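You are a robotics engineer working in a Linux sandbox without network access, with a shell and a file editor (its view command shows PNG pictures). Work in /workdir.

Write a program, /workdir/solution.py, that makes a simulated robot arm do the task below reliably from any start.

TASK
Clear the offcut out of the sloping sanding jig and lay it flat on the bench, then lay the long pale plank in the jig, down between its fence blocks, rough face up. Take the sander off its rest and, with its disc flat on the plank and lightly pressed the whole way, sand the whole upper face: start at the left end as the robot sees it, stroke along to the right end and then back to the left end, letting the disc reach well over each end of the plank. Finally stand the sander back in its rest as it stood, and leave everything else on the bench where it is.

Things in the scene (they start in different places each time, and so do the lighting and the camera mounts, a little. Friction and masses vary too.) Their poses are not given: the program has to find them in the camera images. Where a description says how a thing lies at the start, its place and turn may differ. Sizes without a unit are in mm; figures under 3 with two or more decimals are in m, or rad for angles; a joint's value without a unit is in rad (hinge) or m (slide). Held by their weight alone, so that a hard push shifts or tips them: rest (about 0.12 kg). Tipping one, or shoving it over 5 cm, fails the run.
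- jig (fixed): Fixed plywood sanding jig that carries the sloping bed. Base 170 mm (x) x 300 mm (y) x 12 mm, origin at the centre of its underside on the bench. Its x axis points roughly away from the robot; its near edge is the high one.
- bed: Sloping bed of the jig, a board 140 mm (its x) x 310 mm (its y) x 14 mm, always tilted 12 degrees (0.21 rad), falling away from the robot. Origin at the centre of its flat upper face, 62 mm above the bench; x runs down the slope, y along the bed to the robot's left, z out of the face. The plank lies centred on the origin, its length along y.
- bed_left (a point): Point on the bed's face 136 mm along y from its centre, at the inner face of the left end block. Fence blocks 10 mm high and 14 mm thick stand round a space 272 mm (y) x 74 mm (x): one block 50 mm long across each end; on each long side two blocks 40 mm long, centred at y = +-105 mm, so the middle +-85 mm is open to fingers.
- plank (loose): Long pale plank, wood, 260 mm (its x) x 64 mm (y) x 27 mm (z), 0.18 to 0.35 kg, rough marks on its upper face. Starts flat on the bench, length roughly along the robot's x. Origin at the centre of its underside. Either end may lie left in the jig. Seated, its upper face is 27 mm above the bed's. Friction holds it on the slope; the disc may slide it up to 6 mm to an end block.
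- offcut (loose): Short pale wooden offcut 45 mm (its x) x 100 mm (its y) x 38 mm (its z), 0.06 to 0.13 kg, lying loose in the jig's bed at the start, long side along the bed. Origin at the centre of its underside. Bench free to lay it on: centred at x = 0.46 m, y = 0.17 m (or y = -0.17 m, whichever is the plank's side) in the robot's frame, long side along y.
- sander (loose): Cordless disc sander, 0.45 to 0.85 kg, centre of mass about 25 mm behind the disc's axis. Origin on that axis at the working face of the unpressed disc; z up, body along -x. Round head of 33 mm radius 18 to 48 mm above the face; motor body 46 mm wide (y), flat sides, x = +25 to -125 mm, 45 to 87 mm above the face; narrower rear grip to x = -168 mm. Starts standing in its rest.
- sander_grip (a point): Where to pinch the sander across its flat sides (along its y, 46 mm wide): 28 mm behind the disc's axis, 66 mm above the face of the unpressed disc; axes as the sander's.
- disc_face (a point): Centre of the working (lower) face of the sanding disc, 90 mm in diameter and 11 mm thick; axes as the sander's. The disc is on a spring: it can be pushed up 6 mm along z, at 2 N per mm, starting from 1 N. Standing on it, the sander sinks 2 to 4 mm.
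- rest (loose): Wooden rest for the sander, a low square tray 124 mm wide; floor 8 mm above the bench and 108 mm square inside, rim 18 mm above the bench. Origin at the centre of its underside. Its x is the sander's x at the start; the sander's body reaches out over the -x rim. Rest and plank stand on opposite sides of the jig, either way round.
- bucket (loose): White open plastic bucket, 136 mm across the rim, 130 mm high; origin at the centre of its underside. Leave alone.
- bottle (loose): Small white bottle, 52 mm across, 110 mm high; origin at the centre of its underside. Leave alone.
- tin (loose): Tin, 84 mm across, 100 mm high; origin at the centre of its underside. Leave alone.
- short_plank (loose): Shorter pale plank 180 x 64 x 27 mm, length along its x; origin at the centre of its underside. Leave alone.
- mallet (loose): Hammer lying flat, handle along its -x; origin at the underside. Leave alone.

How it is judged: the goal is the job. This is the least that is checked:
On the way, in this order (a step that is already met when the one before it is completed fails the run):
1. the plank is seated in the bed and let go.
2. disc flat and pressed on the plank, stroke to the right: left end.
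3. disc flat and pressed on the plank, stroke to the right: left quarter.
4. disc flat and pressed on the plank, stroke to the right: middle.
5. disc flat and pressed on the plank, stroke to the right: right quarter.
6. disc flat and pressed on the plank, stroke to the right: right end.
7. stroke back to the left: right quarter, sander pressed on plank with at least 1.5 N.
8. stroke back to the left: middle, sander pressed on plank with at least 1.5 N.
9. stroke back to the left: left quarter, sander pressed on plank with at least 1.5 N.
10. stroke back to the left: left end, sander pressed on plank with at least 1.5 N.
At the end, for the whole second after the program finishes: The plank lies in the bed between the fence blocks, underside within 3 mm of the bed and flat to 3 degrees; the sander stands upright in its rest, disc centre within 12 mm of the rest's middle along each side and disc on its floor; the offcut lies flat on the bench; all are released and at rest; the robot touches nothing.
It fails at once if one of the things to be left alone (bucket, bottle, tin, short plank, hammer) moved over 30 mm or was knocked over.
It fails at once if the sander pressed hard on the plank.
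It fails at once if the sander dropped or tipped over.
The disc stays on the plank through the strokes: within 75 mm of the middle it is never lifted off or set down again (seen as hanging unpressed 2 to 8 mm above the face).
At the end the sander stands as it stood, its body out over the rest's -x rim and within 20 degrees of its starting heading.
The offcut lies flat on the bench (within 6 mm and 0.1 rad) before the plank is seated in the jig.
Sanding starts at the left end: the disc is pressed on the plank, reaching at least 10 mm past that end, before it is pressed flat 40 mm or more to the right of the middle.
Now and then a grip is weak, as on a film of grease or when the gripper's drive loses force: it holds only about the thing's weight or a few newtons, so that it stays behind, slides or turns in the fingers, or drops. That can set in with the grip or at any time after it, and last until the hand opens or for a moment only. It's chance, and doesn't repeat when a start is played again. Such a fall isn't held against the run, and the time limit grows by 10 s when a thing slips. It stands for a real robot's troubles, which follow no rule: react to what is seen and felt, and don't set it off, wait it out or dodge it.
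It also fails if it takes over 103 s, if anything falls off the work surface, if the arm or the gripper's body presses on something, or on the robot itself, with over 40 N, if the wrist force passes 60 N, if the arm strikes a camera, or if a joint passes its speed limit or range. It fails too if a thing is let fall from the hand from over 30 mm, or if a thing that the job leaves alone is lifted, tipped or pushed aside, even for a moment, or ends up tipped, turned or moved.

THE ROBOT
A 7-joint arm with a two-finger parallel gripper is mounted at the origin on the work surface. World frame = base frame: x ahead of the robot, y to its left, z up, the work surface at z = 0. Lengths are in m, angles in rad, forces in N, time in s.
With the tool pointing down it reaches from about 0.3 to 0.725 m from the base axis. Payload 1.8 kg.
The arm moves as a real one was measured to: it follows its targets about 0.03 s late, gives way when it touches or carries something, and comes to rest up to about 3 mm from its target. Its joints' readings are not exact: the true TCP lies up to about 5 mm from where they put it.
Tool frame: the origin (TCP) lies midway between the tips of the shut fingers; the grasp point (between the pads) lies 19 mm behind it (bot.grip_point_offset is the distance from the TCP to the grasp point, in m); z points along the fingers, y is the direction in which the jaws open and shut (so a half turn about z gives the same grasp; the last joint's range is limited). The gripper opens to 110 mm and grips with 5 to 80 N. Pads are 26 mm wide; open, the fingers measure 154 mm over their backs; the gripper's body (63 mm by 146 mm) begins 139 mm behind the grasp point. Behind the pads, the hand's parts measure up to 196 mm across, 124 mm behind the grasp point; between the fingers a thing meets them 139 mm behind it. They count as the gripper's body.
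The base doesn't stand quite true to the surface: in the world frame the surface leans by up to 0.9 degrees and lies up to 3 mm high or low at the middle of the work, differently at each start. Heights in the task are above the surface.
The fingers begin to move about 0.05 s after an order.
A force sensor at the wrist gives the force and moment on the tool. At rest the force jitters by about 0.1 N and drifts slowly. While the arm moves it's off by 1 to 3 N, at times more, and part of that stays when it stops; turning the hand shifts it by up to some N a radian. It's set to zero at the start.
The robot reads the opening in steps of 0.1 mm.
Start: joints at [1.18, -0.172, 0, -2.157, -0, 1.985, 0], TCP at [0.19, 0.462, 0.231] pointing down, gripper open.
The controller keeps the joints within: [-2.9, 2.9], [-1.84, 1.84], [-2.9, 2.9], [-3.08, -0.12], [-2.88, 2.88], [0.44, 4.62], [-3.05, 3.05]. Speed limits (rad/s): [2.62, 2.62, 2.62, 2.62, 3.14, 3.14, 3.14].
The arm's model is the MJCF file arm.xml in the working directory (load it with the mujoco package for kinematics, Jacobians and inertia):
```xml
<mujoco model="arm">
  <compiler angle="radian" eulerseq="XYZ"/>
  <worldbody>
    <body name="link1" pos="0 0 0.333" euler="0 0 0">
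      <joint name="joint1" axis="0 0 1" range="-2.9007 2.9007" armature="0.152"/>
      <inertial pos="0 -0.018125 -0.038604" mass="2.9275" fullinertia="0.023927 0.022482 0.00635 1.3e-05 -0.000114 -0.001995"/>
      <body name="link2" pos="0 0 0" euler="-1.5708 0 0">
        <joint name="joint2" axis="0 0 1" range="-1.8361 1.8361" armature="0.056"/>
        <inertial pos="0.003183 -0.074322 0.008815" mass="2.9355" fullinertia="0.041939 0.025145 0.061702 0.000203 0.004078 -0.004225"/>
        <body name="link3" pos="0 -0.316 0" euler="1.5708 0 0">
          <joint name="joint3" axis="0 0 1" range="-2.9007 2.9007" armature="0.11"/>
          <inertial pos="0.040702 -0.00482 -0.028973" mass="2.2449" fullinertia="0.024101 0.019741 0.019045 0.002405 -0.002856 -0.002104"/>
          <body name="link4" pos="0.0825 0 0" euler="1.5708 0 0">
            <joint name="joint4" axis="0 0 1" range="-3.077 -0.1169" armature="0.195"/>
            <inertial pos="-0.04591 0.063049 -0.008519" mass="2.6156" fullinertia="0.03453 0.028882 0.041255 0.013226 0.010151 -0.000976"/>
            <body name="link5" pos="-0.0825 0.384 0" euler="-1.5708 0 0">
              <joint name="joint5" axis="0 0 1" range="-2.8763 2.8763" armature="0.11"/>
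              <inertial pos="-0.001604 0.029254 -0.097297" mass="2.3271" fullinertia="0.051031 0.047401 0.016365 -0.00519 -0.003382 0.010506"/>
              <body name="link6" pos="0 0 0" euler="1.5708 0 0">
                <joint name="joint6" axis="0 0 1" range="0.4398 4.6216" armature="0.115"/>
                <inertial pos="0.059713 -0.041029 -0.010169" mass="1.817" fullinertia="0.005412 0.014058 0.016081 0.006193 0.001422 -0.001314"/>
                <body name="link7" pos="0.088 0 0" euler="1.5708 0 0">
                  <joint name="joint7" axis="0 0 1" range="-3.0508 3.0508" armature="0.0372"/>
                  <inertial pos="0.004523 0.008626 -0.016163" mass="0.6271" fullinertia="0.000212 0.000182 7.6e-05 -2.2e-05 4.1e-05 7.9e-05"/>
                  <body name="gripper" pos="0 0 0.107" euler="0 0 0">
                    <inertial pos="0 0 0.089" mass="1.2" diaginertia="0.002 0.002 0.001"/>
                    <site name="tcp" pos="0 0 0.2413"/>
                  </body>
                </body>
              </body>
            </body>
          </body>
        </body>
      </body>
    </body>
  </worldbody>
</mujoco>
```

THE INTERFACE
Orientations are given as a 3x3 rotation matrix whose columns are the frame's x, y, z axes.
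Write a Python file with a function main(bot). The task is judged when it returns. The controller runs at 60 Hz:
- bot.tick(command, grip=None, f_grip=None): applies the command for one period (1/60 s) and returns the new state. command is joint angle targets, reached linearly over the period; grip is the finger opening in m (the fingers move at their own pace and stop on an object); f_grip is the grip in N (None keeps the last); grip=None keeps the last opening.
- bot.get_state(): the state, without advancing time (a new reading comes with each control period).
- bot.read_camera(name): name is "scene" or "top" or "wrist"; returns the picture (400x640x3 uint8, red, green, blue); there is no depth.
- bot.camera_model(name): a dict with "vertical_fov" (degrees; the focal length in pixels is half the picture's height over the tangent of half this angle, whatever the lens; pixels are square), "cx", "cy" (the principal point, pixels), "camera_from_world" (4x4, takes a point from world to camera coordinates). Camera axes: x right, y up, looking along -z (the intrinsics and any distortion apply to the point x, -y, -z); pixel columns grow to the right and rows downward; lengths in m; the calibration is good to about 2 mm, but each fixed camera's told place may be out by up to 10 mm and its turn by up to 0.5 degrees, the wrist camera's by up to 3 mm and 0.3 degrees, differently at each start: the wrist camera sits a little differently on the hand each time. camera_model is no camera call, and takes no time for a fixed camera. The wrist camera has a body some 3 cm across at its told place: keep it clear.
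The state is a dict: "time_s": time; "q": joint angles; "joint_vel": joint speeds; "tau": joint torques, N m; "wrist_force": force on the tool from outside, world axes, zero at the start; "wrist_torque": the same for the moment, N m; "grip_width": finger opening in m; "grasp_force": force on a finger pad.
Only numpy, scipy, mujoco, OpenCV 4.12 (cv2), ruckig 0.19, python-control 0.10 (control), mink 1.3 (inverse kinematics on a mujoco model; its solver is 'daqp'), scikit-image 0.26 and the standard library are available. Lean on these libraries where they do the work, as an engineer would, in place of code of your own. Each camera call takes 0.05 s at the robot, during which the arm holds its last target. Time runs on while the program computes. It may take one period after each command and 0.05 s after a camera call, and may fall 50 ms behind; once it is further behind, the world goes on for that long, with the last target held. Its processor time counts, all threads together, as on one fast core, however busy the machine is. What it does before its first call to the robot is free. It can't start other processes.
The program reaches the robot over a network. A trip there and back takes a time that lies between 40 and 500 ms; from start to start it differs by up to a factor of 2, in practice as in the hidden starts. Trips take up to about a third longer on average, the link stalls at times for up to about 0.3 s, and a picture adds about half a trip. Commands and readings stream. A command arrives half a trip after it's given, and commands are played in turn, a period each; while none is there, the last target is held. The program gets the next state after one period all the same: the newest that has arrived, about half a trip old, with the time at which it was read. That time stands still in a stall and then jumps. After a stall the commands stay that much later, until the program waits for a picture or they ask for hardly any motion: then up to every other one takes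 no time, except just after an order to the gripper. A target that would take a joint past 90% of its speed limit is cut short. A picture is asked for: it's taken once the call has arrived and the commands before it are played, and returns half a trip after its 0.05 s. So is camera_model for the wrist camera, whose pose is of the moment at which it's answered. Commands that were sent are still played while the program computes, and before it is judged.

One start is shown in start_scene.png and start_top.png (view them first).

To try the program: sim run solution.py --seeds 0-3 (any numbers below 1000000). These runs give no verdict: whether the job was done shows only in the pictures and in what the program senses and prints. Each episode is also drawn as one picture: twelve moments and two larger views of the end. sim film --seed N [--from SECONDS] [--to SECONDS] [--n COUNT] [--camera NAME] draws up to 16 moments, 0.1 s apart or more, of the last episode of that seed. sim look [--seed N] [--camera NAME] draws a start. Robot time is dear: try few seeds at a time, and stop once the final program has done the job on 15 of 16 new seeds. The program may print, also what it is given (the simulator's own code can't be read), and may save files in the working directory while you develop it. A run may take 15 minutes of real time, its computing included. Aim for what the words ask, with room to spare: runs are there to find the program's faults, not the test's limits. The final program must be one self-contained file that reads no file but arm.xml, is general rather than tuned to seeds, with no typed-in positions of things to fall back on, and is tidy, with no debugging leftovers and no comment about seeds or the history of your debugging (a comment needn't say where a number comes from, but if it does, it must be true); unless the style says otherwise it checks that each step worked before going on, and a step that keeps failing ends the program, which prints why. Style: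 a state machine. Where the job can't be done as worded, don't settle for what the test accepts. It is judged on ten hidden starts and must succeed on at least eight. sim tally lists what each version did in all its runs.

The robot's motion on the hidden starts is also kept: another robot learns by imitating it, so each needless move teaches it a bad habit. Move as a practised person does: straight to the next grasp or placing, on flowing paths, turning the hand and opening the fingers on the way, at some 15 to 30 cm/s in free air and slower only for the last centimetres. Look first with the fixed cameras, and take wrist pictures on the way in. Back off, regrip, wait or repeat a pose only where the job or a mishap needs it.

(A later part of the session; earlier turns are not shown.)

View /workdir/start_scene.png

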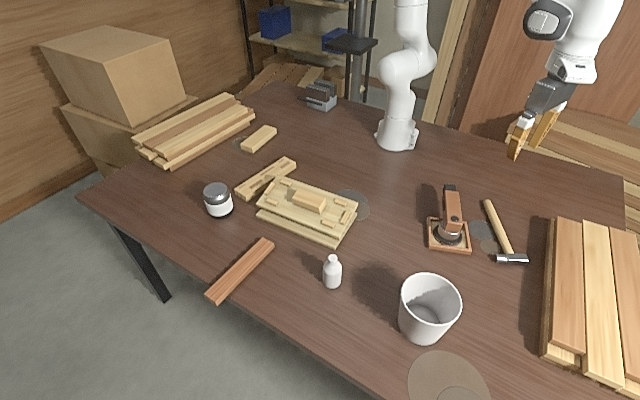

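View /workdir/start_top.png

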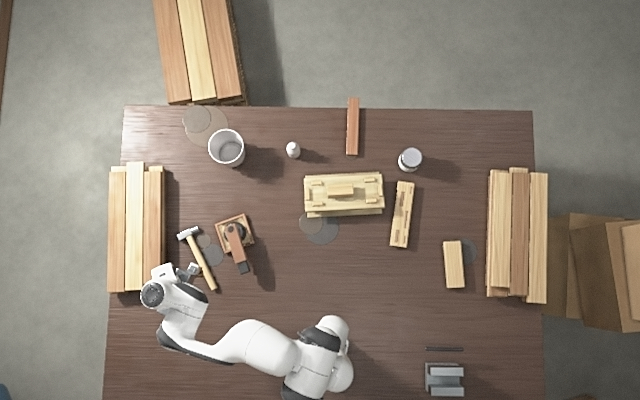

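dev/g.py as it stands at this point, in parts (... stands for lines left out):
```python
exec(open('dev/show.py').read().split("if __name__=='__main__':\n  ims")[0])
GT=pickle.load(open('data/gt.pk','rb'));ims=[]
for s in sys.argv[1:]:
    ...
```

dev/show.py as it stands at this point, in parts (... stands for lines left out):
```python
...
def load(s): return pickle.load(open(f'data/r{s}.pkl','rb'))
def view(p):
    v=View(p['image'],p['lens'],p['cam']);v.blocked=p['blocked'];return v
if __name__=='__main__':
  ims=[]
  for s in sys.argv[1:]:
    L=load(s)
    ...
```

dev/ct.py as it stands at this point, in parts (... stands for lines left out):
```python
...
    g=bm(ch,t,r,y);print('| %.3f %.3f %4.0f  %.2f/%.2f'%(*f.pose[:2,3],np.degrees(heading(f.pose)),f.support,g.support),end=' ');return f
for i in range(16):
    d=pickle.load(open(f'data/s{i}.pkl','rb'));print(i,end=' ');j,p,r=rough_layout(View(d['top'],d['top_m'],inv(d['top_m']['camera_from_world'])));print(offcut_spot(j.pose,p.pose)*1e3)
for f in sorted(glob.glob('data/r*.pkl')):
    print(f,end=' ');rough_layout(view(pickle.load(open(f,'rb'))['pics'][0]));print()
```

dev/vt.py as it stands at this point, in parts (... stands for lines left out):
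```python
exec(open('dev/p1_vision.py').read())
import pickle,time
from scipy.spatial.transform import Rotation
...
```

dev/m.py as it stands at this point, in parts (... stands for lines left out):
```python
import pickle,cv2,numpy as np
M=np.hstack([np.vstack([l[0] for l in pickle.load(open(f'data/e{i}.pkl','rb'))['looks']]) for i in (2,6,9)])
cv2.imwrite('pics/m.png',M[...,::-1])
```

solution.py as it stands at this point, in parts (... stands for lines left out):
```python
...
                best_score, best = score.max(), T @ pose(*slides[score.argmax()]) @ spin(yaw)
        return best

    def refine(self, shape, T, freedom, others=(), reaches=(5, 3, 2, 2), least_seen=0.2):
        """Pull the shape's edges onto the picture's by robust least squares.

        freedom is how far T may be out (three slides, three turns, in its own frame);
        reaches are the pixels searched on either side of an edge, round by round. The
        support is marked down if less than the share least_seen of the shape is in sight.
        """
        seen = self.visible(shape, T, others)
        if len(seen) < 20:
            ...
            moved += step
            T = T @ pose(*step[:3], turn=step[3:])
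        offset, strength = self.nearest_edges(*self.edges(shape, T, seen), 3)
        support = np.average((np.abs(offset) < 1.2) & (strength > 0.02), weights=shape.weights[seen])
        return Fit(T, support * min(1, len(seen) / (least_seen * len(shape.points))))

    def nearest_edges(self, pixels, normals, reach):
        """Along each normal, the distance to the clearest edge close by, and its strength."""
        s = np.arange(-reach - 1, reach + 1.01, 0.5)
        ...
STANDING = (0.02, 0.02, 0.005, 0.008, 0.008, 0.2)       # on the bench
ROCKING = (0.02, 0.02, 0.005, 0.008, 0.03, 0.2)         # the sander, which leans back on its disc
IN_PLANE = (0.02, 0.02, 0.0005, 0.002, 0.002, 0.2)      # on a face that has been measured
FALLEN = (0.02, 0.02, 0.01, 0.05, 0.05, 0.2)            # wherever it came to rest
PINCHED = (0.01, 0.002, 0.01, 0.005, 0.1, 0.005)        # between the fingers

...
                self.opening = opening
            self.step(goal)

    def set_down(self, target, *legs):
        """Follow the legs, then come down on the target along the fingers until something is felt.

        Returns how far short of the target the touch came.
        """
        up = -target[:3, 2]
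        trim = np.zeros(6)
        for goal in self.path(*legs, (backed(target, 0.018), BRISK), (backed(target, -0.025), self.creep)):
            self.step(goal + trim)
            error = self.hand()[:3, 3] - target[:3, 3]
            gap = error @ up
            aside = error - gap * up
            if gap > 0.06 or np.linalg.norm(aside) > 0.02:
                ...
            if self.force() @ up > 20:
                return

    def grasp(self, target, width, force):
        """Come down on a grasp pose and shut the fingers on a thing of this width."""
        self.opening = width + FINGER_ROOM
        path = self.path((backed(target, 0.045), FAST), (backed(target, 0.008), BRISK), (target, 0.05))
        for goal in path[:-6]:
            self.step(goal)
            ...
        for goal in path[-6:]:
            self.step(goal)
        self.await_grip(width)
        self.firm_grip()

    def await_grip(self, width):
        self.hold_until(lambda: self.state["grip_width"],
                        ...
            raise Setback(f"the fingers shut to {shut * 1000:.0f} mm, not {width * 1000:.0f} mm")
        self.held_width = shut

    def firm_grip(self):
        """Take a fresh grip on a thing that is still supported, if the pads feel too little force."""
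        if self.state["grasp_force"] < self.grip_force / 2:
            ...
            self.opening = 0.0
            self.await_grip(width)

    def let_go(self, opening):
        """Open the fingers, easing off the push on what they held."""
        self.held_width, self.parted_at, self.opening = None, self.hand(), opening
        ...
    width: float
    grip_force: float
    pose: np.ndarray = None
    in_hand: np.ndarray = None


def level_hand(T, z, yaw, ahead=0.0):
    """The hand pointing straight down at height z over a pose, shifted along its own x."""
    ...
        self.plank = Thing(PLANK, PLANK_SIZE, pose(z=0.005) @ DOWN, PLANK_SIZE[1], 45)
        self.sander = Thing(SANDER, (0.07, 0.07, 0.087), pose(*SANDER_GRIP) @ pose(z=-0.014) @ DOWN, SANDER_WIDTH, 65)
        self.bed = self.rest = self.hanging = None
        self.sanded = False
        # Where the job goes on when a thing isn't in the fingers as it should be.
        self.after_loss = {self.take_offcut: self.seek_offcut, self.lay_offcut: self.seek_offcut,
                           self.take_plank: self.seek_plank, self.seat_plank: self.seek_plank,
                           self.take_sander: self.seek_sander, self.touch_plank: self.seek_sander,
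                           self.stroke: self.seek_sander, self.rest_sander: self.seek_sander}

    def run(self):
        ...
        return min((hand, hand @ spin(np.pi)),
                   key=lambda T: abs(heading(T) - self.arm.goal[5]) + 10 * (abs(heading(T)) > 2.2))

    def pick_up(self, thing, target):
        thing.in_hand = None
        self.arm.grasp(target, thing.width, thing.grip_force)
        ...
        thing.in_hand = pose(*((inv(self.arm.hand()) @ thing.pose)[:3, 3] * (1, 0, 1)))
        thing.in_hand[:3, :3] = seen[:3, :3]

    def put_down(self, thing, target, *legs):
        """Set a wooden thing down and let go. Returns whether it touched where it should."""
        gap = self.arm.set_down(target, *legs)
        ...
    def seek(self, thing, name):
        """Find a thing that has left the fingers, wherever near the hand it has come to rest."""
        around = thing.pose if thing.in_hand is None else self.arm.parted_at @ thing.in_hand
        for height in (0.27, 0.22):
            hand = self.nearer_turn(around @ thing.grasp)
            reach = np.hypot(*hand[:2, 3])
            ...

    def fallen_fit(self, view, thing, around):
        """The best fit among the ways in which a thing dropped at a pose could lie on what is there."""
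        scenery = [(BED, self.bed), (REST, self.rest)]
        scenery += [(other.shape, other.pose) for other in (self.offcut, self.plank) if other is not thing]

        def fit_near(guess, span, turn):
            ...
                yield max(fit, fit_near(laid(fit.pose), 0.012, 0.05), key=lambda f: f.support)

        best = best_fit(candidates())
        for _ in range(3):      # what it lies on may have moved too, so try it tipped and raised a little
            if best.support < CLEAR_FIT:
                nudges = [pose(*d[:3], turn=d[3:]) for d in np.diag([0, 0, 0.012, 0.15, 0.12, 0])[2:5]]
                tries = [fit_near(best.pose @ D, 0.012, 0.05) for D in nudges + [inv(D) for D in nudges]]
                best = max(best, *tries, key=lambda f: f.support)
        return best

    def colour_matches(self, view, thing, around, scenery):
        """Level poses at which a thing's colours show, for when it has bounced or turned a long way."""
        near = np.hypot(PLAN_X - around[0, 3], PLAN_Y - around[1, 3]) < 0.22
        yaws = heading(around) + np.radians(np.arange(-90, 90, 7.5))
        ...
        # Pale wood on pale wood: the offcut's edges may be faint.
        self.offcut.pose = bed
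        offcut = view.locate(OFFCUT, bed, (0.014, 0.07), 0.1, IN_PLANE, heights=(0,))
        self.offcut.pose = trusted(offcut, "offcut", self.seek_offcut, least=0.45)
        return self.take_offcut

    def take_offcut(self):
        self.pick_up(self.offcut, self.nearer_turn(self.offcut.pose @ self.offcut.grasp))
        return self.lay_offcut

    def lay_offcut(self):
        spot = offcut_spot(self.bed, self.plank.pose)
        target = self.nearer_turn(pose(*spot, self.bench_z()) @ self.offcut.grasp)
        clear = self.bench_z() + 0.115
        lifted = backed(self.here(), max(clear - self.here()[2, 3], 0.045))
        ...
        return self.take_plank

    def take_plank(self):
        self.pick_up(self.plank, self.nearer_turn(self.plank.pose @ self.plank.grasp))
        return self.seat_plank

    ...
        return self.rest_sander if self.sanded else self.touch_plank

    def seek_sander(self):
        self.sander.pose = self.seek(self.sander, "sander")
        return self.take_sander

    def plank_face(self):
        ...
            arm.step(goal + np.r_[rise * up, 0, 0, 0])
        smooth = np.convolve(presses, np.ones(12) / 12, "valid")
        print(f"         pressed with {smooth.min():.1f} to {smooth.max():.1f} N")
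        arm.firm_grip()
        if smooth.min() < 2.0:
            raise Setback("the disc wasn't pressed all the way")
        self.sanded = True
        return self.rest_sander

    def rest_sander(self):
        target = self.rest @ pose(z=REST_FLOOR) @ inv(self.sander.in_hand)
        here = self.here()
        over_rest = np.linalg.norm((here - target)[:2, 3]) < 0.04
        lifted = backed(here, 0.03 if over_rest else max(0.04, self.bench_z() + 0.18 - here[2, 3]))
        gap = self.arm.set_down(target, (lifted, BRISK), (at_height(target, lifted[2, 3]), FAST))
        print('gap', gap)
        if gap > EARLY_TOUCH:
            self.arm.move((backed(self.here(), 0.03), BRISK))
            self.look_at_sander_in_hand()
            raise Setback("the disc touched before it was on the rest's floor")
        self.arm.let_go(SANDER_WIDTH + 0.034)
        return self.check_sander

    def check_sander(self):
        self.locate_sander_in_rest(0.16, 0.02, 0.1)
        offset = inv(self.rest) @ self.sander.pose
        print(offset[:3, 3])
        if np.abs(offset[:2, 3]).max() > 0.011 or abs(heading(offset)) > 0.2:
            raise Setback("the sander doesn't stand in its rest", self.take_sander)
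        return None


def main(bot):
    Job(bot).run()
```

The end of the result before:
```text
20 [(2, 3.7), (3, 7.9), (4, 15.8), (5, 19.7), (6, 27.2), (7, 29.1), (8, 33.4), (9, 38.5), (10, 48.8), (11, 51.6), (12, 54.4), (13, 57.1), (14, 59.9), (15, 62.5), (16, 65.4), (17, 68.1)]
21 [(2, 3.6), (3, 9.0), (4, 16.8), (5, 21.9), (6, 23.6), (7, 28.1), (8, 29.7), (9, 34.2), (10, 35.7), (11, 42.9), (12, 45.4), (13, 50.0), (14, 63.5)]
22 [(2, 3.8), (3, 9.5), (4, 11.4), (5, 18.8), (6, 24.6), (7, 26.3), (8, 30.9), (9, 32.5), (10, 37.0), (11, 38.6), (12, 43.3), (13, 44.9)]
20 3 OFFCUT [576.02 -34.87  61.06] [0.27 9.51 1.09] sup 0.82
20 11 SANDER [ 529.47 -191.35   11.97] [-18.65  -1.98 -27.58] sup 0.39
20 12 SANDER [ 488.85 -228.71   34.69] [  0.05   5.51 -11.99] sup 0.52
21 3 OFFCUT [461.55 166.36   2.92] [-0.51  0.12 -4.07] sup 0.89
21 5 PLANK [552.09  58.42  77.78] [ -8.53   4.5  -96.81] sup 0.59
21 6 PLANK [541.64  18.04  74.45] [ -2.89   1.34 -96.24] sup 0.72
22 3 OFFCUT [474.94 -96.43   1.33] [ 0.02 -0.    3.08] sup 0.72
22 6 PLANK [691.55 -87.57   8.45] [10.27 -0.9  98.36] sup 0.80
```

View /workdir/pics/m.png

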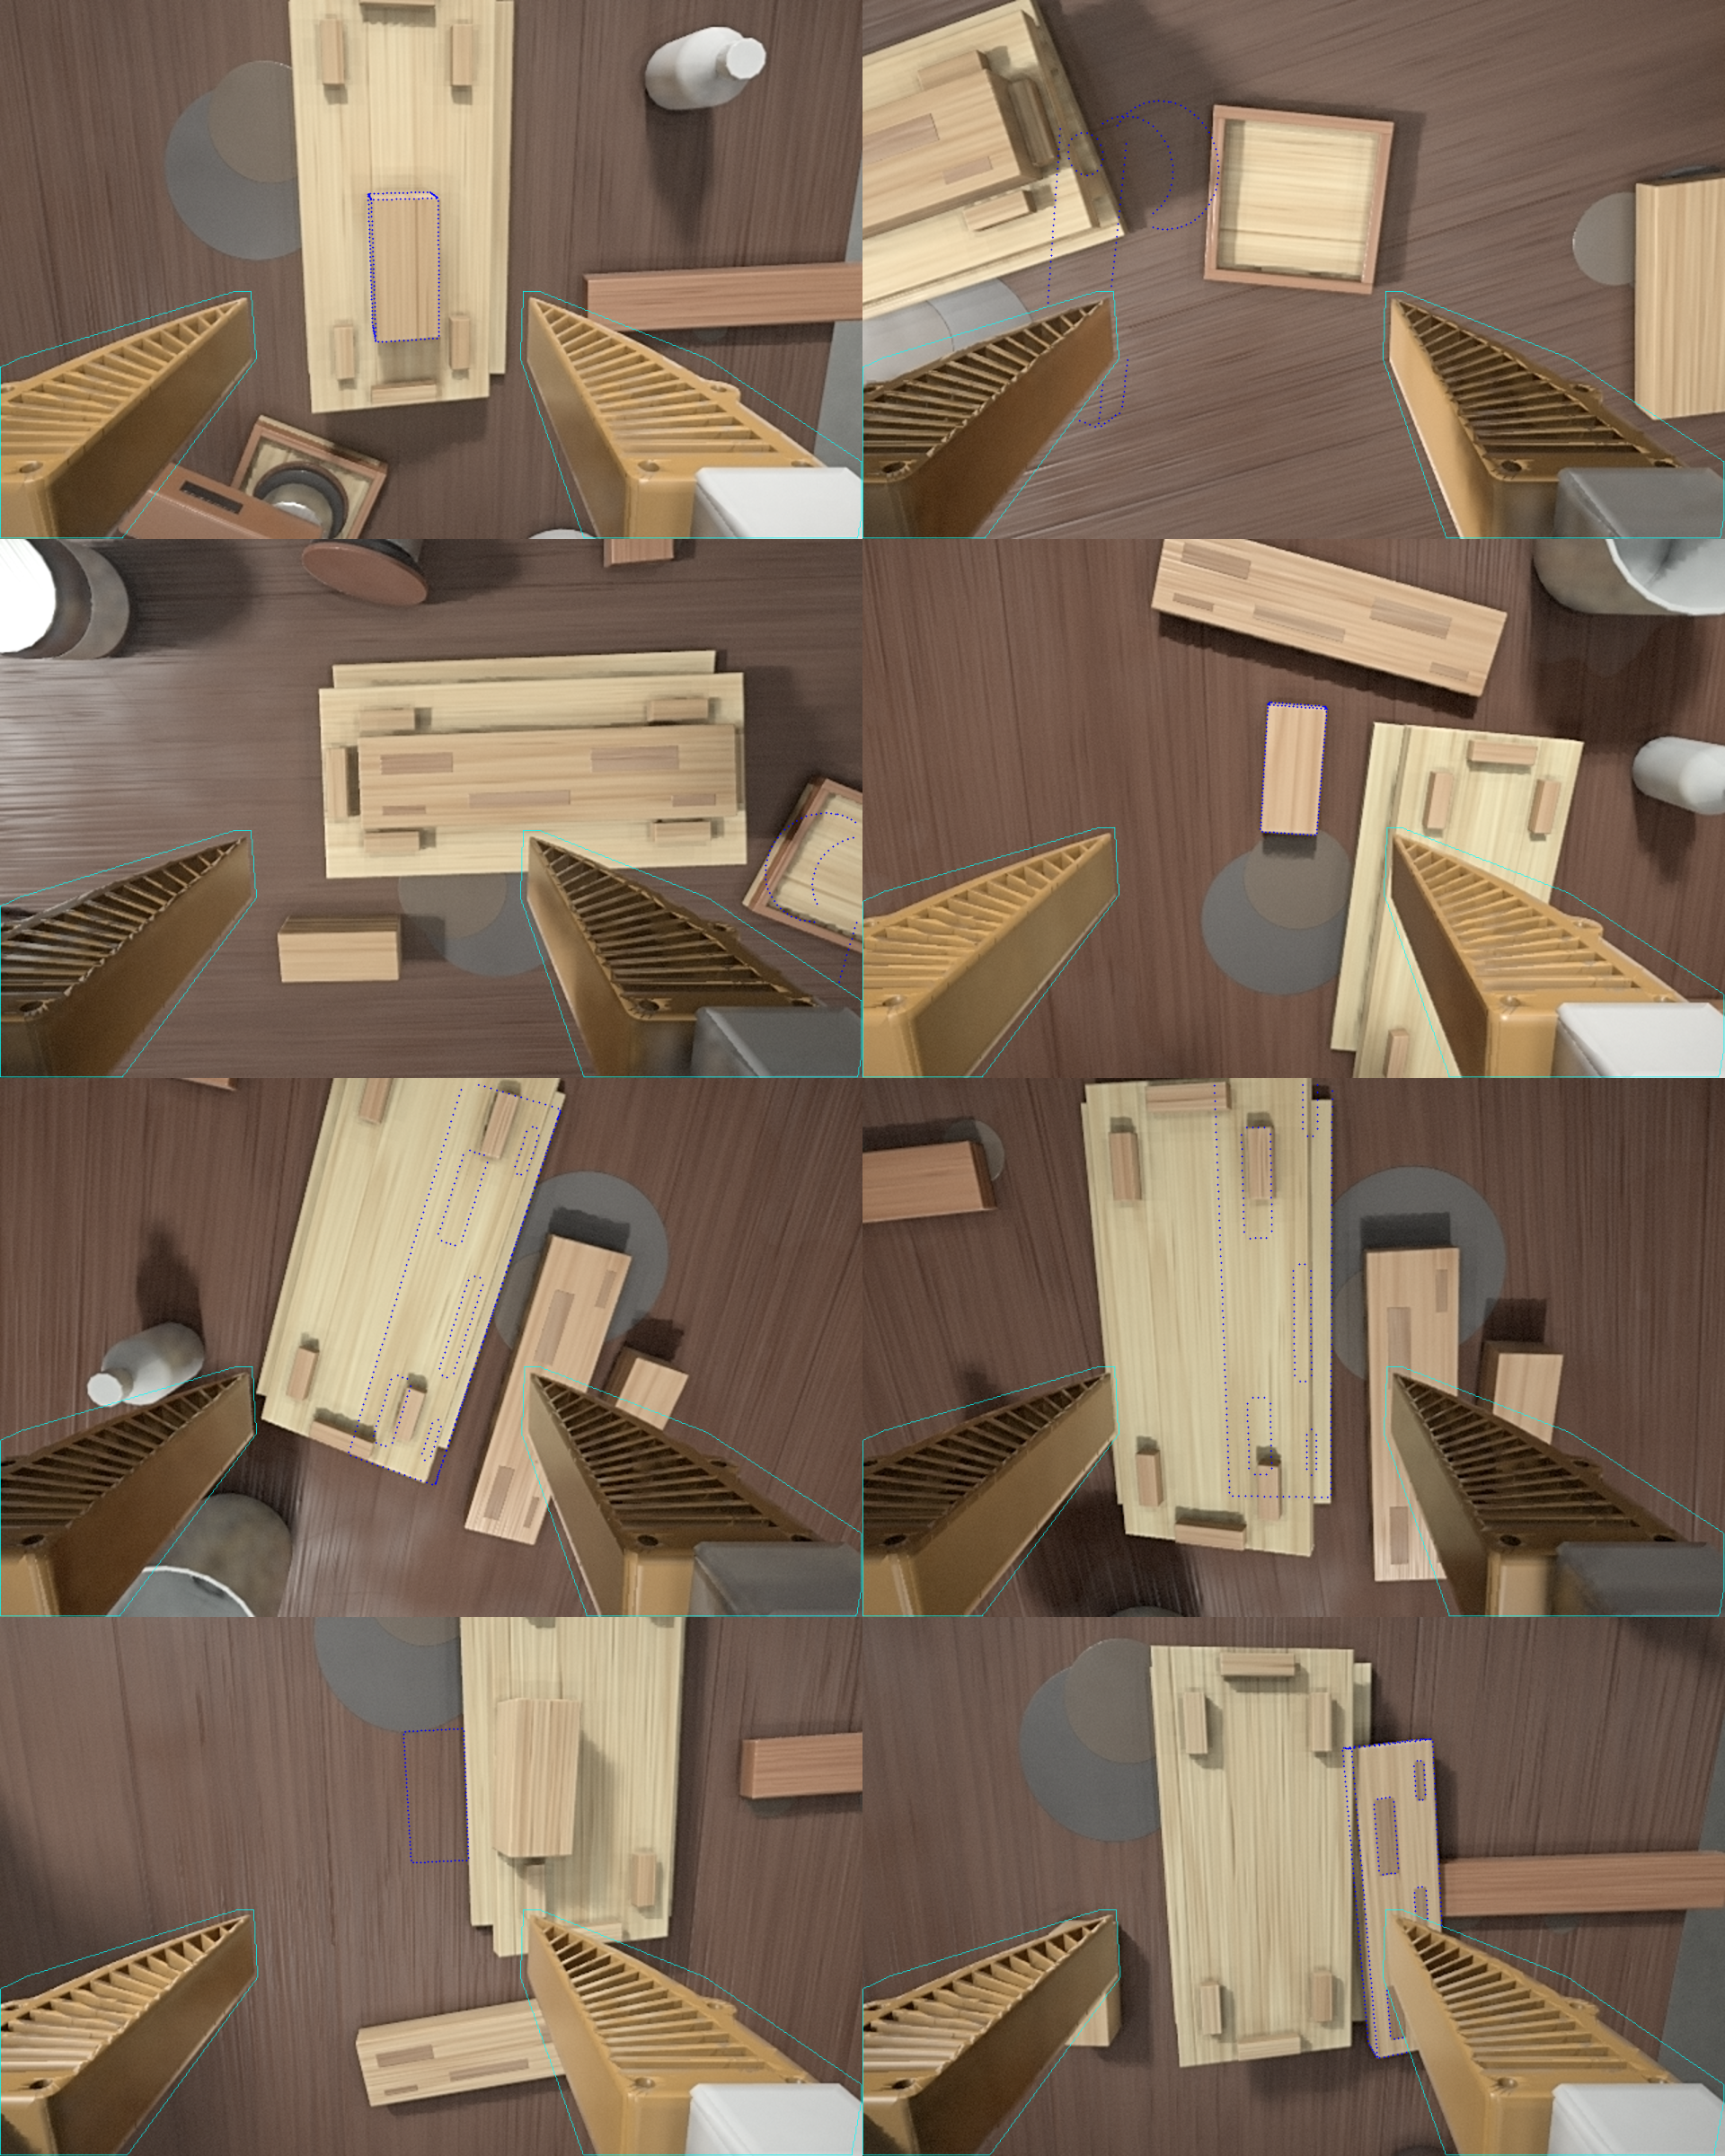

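```bash
cd /workdir; sim film --seed 20 --from 46.4 --to 48 --n 12; cp pics/$(ls -t pics | grep part | head -1) pics/f.png
cat > dev/sup.py <<'E'
exec(open('dev/show.py').read().split("if __name__=='__main__':\n  ims")[0])
import glob
rng=np.random.default_rng(0);U=lambda a:rng.uniform(-a,a)
def metrics(v,sh,T,oth=()):
    seen=v.visible(sh,T,oth)
    if len(seen)<20: return [0]*6
    o,s=v.nearest_edges(*v.edges(sh,T,seen),3);w=sh.weights[seen];ax=abs(sh.tangents[seen,0])>.7;r=[]
    for g in ((abs(o)<1.2)&(s>.02),(abs(o)<1.2)&(s>.035),(abs(o)<1.2)&(s>.05)):
        r+=[np.average(g,weights=w),np.sqrt((g*w)[ax].sum()/(w[ax].sum()+1)*(g*w)[~ax].sum()/(w[~ax].sum()+1))]
    return r
R={}
for f in sorted(glob.glob('data/r*.pkl')):
    L=pickle.load(open(f,'rb'));s=int(f[6:-4])
    t0=[float(l.split()[0]) for l in L['out'] if l.endswith(' stroke')]
    if t0:
        Rb=L['fits'][0][3][:3,:3];F=lambda a,b:np.mean([st['wrist_force']@Rb for g,st,_ in L['ticks'] if t0[0]+a<st['time_s']<t0[0]+b],0)
        print('mu %.2f'%((F(1,3)[1]-F(4,6)[1])/2/6.5),end=' ')
    if s>=20 or s in(2,6): continue
    for k,n,g,T,su in L['fits']:
        v=view(L['pics'][k]);sh=globals()[n]
        if su<.6: continue
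        oth=[(globals()[x[1]],x[3]) for x in L['fits'] if x[0]==k and (n,x[1]) in (('REST','SANDER'),('BED','PLANK'))]
        key=n+('_hi' if T[2,3]>.05 and n!='BED' else '')
        R.setdefault(key,[]).append(metrics(v,sh,v.refine(sh,T,STANDING,oth).pose,oth))
    k,n,g,B,su=L['fits'][0];v=view(L['pics'][k])
    for i in range(6):
        R.setdefault('false PLANK',[]).append(metrics(v,PLANK,v.locate(PLANK,B@pose(U(.04),U(.03))@spin(np.pi/2),.028,.2,FALLEN,heights=(0,)).pose))
        T=v.locate(OFFCUT,B@pose(rng.choice([-.05,.05,-.09]),U(.1)),.02,.2,FALLEN,heights=(0,)).pose
        R.setdefault('false OFFCUT',[]).append(metrics(v,OFFCUT,T))
        R.setdefault('false SANDER',[]).append(metrics(v,SANDER,v.locate(SANDER,B@pose(U(.04),U(.03)+.05)@spin(np.pi/2),.028,.2,FALLEN,heights=(0,)).pose))
print()
for k,r in R.items(): print('%-14s'%k,len(r),'min',np.min(r,0),'med',np.median(r,0),'max',np.max(r,0))
E
python dev/sup.py
```

View /workdir/pics/f.png

```text
picture: /workdir/pics/part_1_20.png
mu 0.25 mu 0.26 mu 0.21 mu 0.21 mu 0.24 mu 0.26 mu 0.20 mu 0.21 mu 0.21 mu 0.26 mu 0.20 mu 0.24 mu 0.24 mu 0.20 
BED            24 min [0.73 0.76 0.72 0.75 0.69 0.73] med [0.9  0.89 0.87 0.88 0.84 0.86] max [0.96 0.95 0.96 0.94 0.95 0.94]
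OFFCUT_hi      12 min [0.8  0.78 0.71 0.65 0.55 0.47] med [0.88 0.88 0.84 0.84 0.77 0.73] max [0.98 0.96 0.98 0.96 0.97 0.95]
PLANK          12 min [0.96 0.95 0.95 0.95 0.84 0.85] med [0.99 0.98 0.98 0.97 0.96 0.96] max [1.   0.99 1.   0.99 1.   0.99]
PLANK_hi       12 min [0.78 0.82 0.77 0.82 0.71 0.72] med [0.88 0.87 0.87 0.85 0.8  0.81] max [0.97 0.95 0.97 0.93 0.97 0.92]
SANDER         24 min [0.75 0.71 0.74 0.69 0.74 0.69] med [0.92 0.9  0.92 0.9  0.92 0.9 ] max [0.97 0.96 0.97 0.95 0.96 0.95]
REST           24 min [0.78 0.77 0.77 0.77 0.77 0.76] med [0.8  0.8  0.79 0.79 0.79 0.79] max [0.88 0.87 0.87 0.86 0.86 0.85]
SANDER_hi      28 min [0.72 0.71 0.72 0.71 0.72 0.71] med [0.88 0.87 0.87 0.86 0.87 0.85] max [0.94 0.92 0.94 0.92 0.94 0.92]
false PLANK    72 min [0.32 0.28 0.19 0.18 0.15 0.15] med [0.47 0.46 0.36 0.37 0.31 0.32] max [0.63 0.6  0.54 0.5  0.47 0.45]
false OFFCUT   72 min [0.22 0.   0.14 0.   0.13 0.  ] med [0.6  0.42 0.55 0.32 0.48 0.27] max [0.89 0.72 0.87 0.71 0.87 0.71]
false SANDER   72 min [0.2  0.17 0.13 0.1  0.09 0.06] med [0.35 0.32 0.3  0.26 0.25 0.22] max [0.56 0.46 0.5  0.4  0.46 0.38]
```

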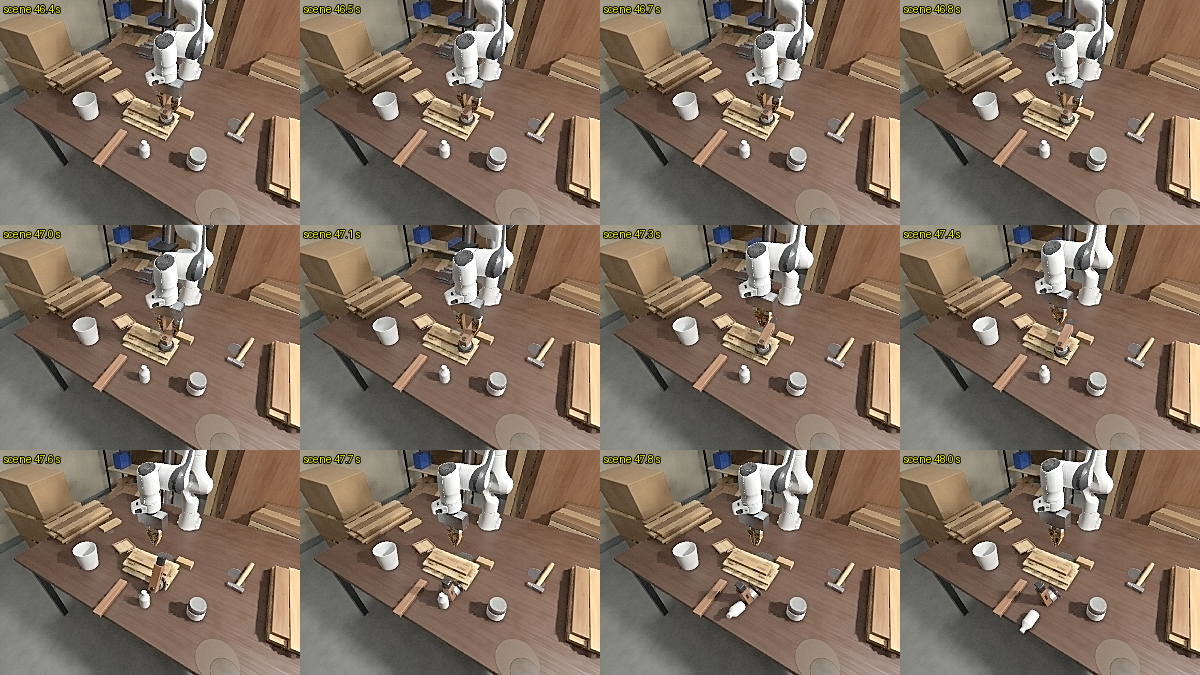

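```bash
cd /workdir; python - <<'E'
s=open('dev/p1_vision.py').read()
a=s.index('        support = np.average(');b=s.index('    def nearest_edges')
s=s[:a]+'''        # Wood grain mimics the edges that run one way, so those that run the other way count alike.
        borne_out = shape.weights[seen] * ((np.abs(offset) < 1.2) & (strength > 0.035))
        along_x = np.abs(shape.tangents[seen, 0]) > 0.7
        shares = [borne_out[way].sum() / (shape.weights[seen][way].sum() + 1) for way in (along_x, ~along_x)]
        return Fit(T, np.sqrt(np.prod(shares)) * min(1, 5 * len(seen) / len(shape.points)))

'''+s[b:]
s=s.replace(", least_seen=0.2","").replace(""" The
        support is marked down if less than the share least_seen of the shape is in sight.""","")
s=s.replace("FALLEN = (0.02, 0.02, 0.01, 0.05, 0.05, 0.2)            # wherever it came to rest","LYING = (0.02, 0.02, 0.0015, 0.02, 0.02, 0.2)           # on things whose heights are known\nTUMBLED = (0.02, 0.02, 0.01, 0.05, 0.05, 0.2)           # wherever it came to rest")
open('dev/p1_vision.py','w').write(s)

s=open('dev/p3_arm.py').read()
a=s.index('    def firm_grip');b=s.index('    def let_go')
s=s[:a]+'''    def grip_feels_weak(self):
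        return self.state["grasp_force"] < self.grip_force / 2

    def regrip(self):
        """Open and shut on a thing that is supported, too quickly for it to slide away."""
        width, self.held_width = self.held_width, None
        for room in (0.016, FINGER_ROOM):
            for self.opening, seconds in ((width + room, 0.14), (0.0, self.lag + 0.1)):
                for _ in range(round(seconds * RATE)):
                    self.step(self.goal)
            self.await_grip(width)
            if not self.grip_feels_weak():
                return

'''+s[b:]
s=s.replace('''        self.firm_grip()
''','''        if self.grip_feels_weak():
            print("         the grip feels weak: taking a fresh one")
            self.regrip()
''')
s=s.replace("def set_down(self, target, *legs):","def set_down(self, target, *legs, watch=lambda: None):").replace('''            self.step(goal + trim)
''','''            self.step(goal + trim)
            watch()
''').replace("        Returns how far short of the target the touch came.","        Calls watch every period. Returns how far short of the target the touch came.")
s=s.replace('''    def grasp(self, target, width, force):
        """Come down on a grasp pose and shut the fingers on a thing of this width."""
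        self.opening = width + FINGER_ROOM
        path = self.path((backed(target, 0.045), FAST), (backed(target, 0.008), BRISK), (target, 0.05))''','''    def grasp(self, target, width, force, speed):
        """Come down on a grasp pose and shut the fingers on a thing of this width."""
        self.opening = width + FINGER_ROOM
        path = self.path((backed(target, 0.05), FAST), (backed(target, 0.008), speed), (target, 0.05))''')
open('dev/p3_arm.py','w').write(s)

s=open('dev/p4_job.py').read()
a=s.index('    def pick_up');b=s.index('    def put_down')
s=s[:a]+'''    def scenery(self, thing):
        """What else a thing may lie on or beside."""
        return [(BED, self.bed), (REST, self.rest)] + [
            (other.shape, other.pose) for other in (self.offcut, self.plank) if other is not thing]

    def free_grasp(self, thing):
        """The grasp of a wooden thing nearest its middle at which the fingers strike nothing."""
        half = (thing.width + FINGER_ROOM) / 2
        tips = np.array([(x, side * y, z) for x in (-0.013, 0, 0.013) for side in (-1, 1)
                         for y, z in ((half - 0.012, 0), (half + 0.003, 0), (half + 0.018, -0.035))])
        options = []
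        for share in (0, 0.1, -0.1, 0.2, -0.2):
            hand = thing.pose @ thing.grasp @ pose(share * max(thing.size))
            points = apply(hand, tips)
            on_bench = points * (1, 1, 0) + (0, 0, self.bench_z())
            ground = ground_under(on_bench, self.scenery(thing))
            blocked = np.max((ground + on_bench[:, 2] + 0.002 - points[:, 2])[ground > 0], initial=0)
            options.append((blocked + 0.03 * abs(share), backed(hand, min(blocked, 0.012))))
        return self.nearer_turn(min(options, key=lambda option: option[0])[1])

    def pick_up(self, thing, target):
        thing.in_hand = None
        self.arm.grasp(target, thing.width, thing.grip_force, 0.06 if thing.fell else BRISK)
        # The fingers centre the thing and square it to the pads.
        thing.in_hand = inv(target) @ thing.pose
        thing.in_hand[:3, 3] = (inv(self.arm.hand()) @ thing.pose)[:3, 3] * (1, 0, 1)

'''+s[b:]
s=s.replace("    in_hand: np.ndarray = None\n","    in_hand: np.ndarray = None\n    fell: bool = False\n")
s=s.replace("self.pick_up(self.offcut, self.nearer_turn(self.offcut.pose @ self.offcut.grasp))","self.pick_up(self.offcut, self.free_grasp(self.offcut))").replace("self.pick_up(self.plank, self.nearer_turn(self.plank.pose @ self.plank.grasp))","self.pick_up(self.plank, self.free_grasp(self.plank))")
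s=s.replace("target = self.nearer_turn(pose(*spot, self.bench_z()) @ self.offcut.grasp)","target = self.nearer_turn(pose(*spot, self.bench_z()) @ inv(self.offcut.in_hand))")
s=s.replace("        for height in (0.27, 0.22):","        thing.fell = True\n        for height in (0.27, 0.22):")
a=s.index('        scenery = [(BED, self.bed), (REST, self.rest)]\n');b=s.index('    def colour_matches')
s=s[:a]+'''        scenery = self.scenery(thing)

        def fit_near(guess, span, turn, freedom):
            fit = view.locate(thing.shape, guess, span, turn, freedom, heights=(0,))
            if thing is not self.sander:
                colours = view.colours(apply(fit.pose, face_grid(0.9 * thing.size[0], 0.8 * thing.size[1],
                                                                 thing.size[2])[None]))
                fit.support *= min(1, looks_pale(colours).sum() / (0.9 * colours.any(axis=2).sum() + 1))
            return fit

        def laid(T):
            return settled(T, *thing.size[:2], self.bench_z(), scenery)

        def candidates():
            freedom = ROCKING if thing is self.sander else LYING
            yield fit_near(thing.pose, 0.02, 0.15, freedom)
            spots = self.colour_matches(view, thing, around, scenery)
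            spots += [pose(*shift) @ around for shift in product((0, -0.05, 0.05), repeat=2)]
            for spot in spots:
                fit = fit_near(laid(spot), 0.028, 0.3, freedom)
                yield best_fit([fit_near(laid(fit.pose), 0.012, 0.05, freedom), fit])

        best = best_fit(candidates())
        nudges = [pose(z=0.012), pose(turn=(0.15, 0, 0)), pose(turn=(0, 0.12, 0))]
        for _ in range(3):      # what it lies on may have moved too, so try it tipped and raised a little
            if best.support < CLEAR_FIT:
                tries = [fit_near(best.pose @ D, 0.012, 0.05, TUMBLED) for D in nudges + list(inv(nudges))]
                best = max(tries + [Fit(best.pose, best.support + 0.03)], key=lambda fit: fit.support)
        return best

'''+s[b:]
s=s.replace('''                best = max(tries + [Fit(best.pose, best.support + 0.03)], key=lambda fit: fit.support)
''','''                better = max(tries, key=lambda fit: fit.support)
                if better.support > best.support + 0.04:
                    best = better
                    continue
            break
''')
s=s.replace('''        for _ in range(3):      # what it lies on may have moved too, so try it tipped and raised a little
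            if best.support < CLEAR_FIT:
                tries = [fit_near(best.pose @ D, 0.012, 0.05, TUMBLED) for D in nudges + list(inv(nudges))]
                better = max(tries, key=lambda fit: fit.support)
                if better.support > best.support + 0.04:
                    best = better
                    continue
            break
''','''        while best.support < CLEAR_FIT:     # what it lies on may have moved too, so try it tipped and raised
            tipped = max((fit_near(best.pose @ D, 0.012, 0.05, TUMBLED) for D in [*nudges, *inv(nudges)]),
                         key=lambda fit: fit.support)
            if tipped.support < best.support + 0.04:
                break
            best = tipped
''')
s=s.replace("least=0.45","least=0.4")
s=s.replace("        arm.firm_grip()\n","")
a=s.index('    def rest_sander');b=s.index('    def check_sander')
s=s[:a]+'''    def rest_sander(self):
        arm, here = self.arm, self.here()
        target = self.rest @ pose(z=REST_FLOOR) @ inv(self.sander.in_hand)
        over_rest = np.linalg.norm((here - target)[:2, 3]) < 0.04
        lifted = backed(here, 0.025 if over_rest else max(0.04, self.bench_z() + 0.18 - here[2, 3]))
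        # Left behind on the slope the sander would slide off, so make sure that it comes along.
        start, up = arm.hand(), -here[:3, 2]

        def watch_lift():
            moved = (arm.hand() - start)[:3, 3]
            if np.linalg.norm(moved) < 0.016 and self.on_plank:
                if arm.grip_feels_weak() or (moved @ up > 0.007 and (arm.force(4) - self.hanging) @ up > 2.0):
                    raise Setback("the grip is too weak to lift the sander", self.regrip_sander)
            else:
                self.on_plank = False

        legs = [(lifted, BRISK), (at_height(target, lifted[2, 3]), FAST)]
        if self.on_plank:
            legs.insert(0, (backed(here, 0.02), 0.05))
        gap = arm.set_down(target, *legs, watch=watch_lift)
        print('gap', gap)
        if gap > EARLY_TOUCH:
            arm.move((backed(self.here(), 0.03), BRISK))
            self.look_at_sander_in_hand()
            raise Setback("the disc touched before it was on the rest's floor")
        arm.let_go(SANDER_WIDTH + 0.034)
        self.sander.pose = target @ self.sander.in_hand
        return self.check_sander

    def regrip_sander(self):
        self.arm.regrip()
        self.arm.move((backed(self.here(), 0.025), BRISK))
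        self.on_plank = False
        self.look_at_sander_in_hand()
        return self.rest_sander

'''+s[b:]
s=s.replace("        self.sanded = True\n","        self.sanded = self.on_plank = True\n").replace("self.sanded = False","self.sanded = self.on_plank = False")
s=s.replace("self.stroke: self.seek_sander, self.rest_sander: self.seek_sander}","self.stroke: self.seek_sander, self.rest_sander: self.seek_sander,\n                           self.regrip_sander: self.seek_sander}")
s=s.replace('''        self.sander.pose = self.seek(self.sander, "sander")
''','''        self.on_plank = False
        self.sander.pose = self.seek(self.sander, "sander")
''')
open('dev/p4_job.py','w').write(s)
E
cat dev/p[1-4]_*.py > solution.py; sed -i 's/FALLEN/TUMBLED/g' dev/sup.py; python dev/bench.py 8
cat > dev/sk.py <<'E'
exec(open('dev/show.py').read().split("if __name__=='__main__':\n  ims")[0])
class B: 
    def get_state(s): return dict(q=np.array([1.18,-.172,0,-2.157,0,1.985,0]),wrist_force=np.zeros(3))
ims=[]
for a in sys.argv[1:]:
    s,k,name=a.split(':');k=int(k);L=pickle.load(open(f'{s}.pkl','rb'));J=Job(B());F=L['fits'];J.bed=F[0][3]
    _,pl,re=rough_layout(view(L['pics'][0]));J.rest=re.pose;J.plank.pose=pl.pose;th=getattr(J,name)
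    J.offcut.pose=F[1][3] if name=='offcut' else pose(*offcut_spot(J.bed,pl.pose),J.bench_z());J.sander.pose=re.pose
    p=L['pics'][k];H=p['hand']@pose(-.015);around=pose(H[0,3],H[1,3],.1)@spin(heading(H@inv(th.grasp)))
    t=time.process_time();f=J.fallen_fit(view(p),th,around);print(a,desc(f),time.process_time()-t)
    ims.append(cv2.resize(draw(view(p),[(th.shape,f.pose)]),None,fx=.5,fy=.5,interpolation=cv2.INTER_AREA))
while len(ims)%3: ims.append(ims[0]*0)
cv2.imwrite('pics/m.png',np.vstack([np.hstack(ims[i:i+3]) for i in range(0,len(ims),3)])[...,::-1])
E
python dev/sk.py dev/r20:3:offcut dev/r21:{5,6,7,9,10}:plank dev/r22:{3,4}:offcut dev/r22:{6,7,8,12}:plank
```

View /workdir/pics/m.png

```text
data/r20.pkl 0.7922080853900344 0.48868265949180106 [  0.66 -37.54  -0.06] [-0.09  0.19 -0.51]
data/r21.pkl 0.9592983150249869 0.62323920766783 [-0.66 44.51  0.04] [ 0.04  0.07 -0.11]
data/r22.pkl 0.7862213885458263 0.8087595882654209 [ 0.96 44.03 -0.1 ] [ 0.01  0.08 -0.43]
[] bed bad 0/136 good sup min 0.76 med 0.85 t 0.120 []
[] off bad 0/136 good sup min 0.48 med 0.75 t 0.029 []
dev/r20:3:offcut [575.39 -35.32  58.9 ] [ 0.15 11.49  1.04] sup 0.90 1.4158028309999997
dev/r21:5:plank [457.96 139.16   5.87] [ -1.02  -0.74 -93.53] sup 0.93 2.1689376980000006
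dev/r21:6:plank [456.09 141.78   9.68] [ -6.38   3.27 -94.08] sup 0.84 2.5258958210000007
dev/r21:7:plank [456.9  138.55   8.46] [ -3.26  -1.43 -93.5 ] sup 0.89 2.2650455780000005
dev/r21:9:plank [456.72 137.77  10.63] [ -4.3   -2.06 -93.45] sup 0.83 1.3359455580000006
dev/r21:10:plank [454.76 116.51   9.45] [ -4.89   1.92 -93.9 ] sup 0.54 2.354788225
dev/r22:3:offcut [ 520.28 -301.09   26.42] [  7.1   25.57 100.89] sup 0.54 1.1322381640000003
dev/r22:4:offcut [533.95 -80.95  69.88] [ 0.25 14.66 -0.6 ] sup 0.86 0.8991254379999987
dev/r22:6:plank [691.67 -87.62   8.11] [10.03 -0.91 98.34] sup 0.83 0.27937353800000153
dev/r22:7:plank [690.28 -87.86   8.26] [10.45 -0.94 98.11] sup 0.79 1.527638248999999
dev/r22:8:plank [579.88 -58.61  66.69] [ 2.56  0.33 93.2 ] sup 0.49 1.6745745200000002
dev/r22:12:plank [608.13 -56.38  67.45] [13.15 -2.44 92.95] sup 0.59 1.7665543809999988
```

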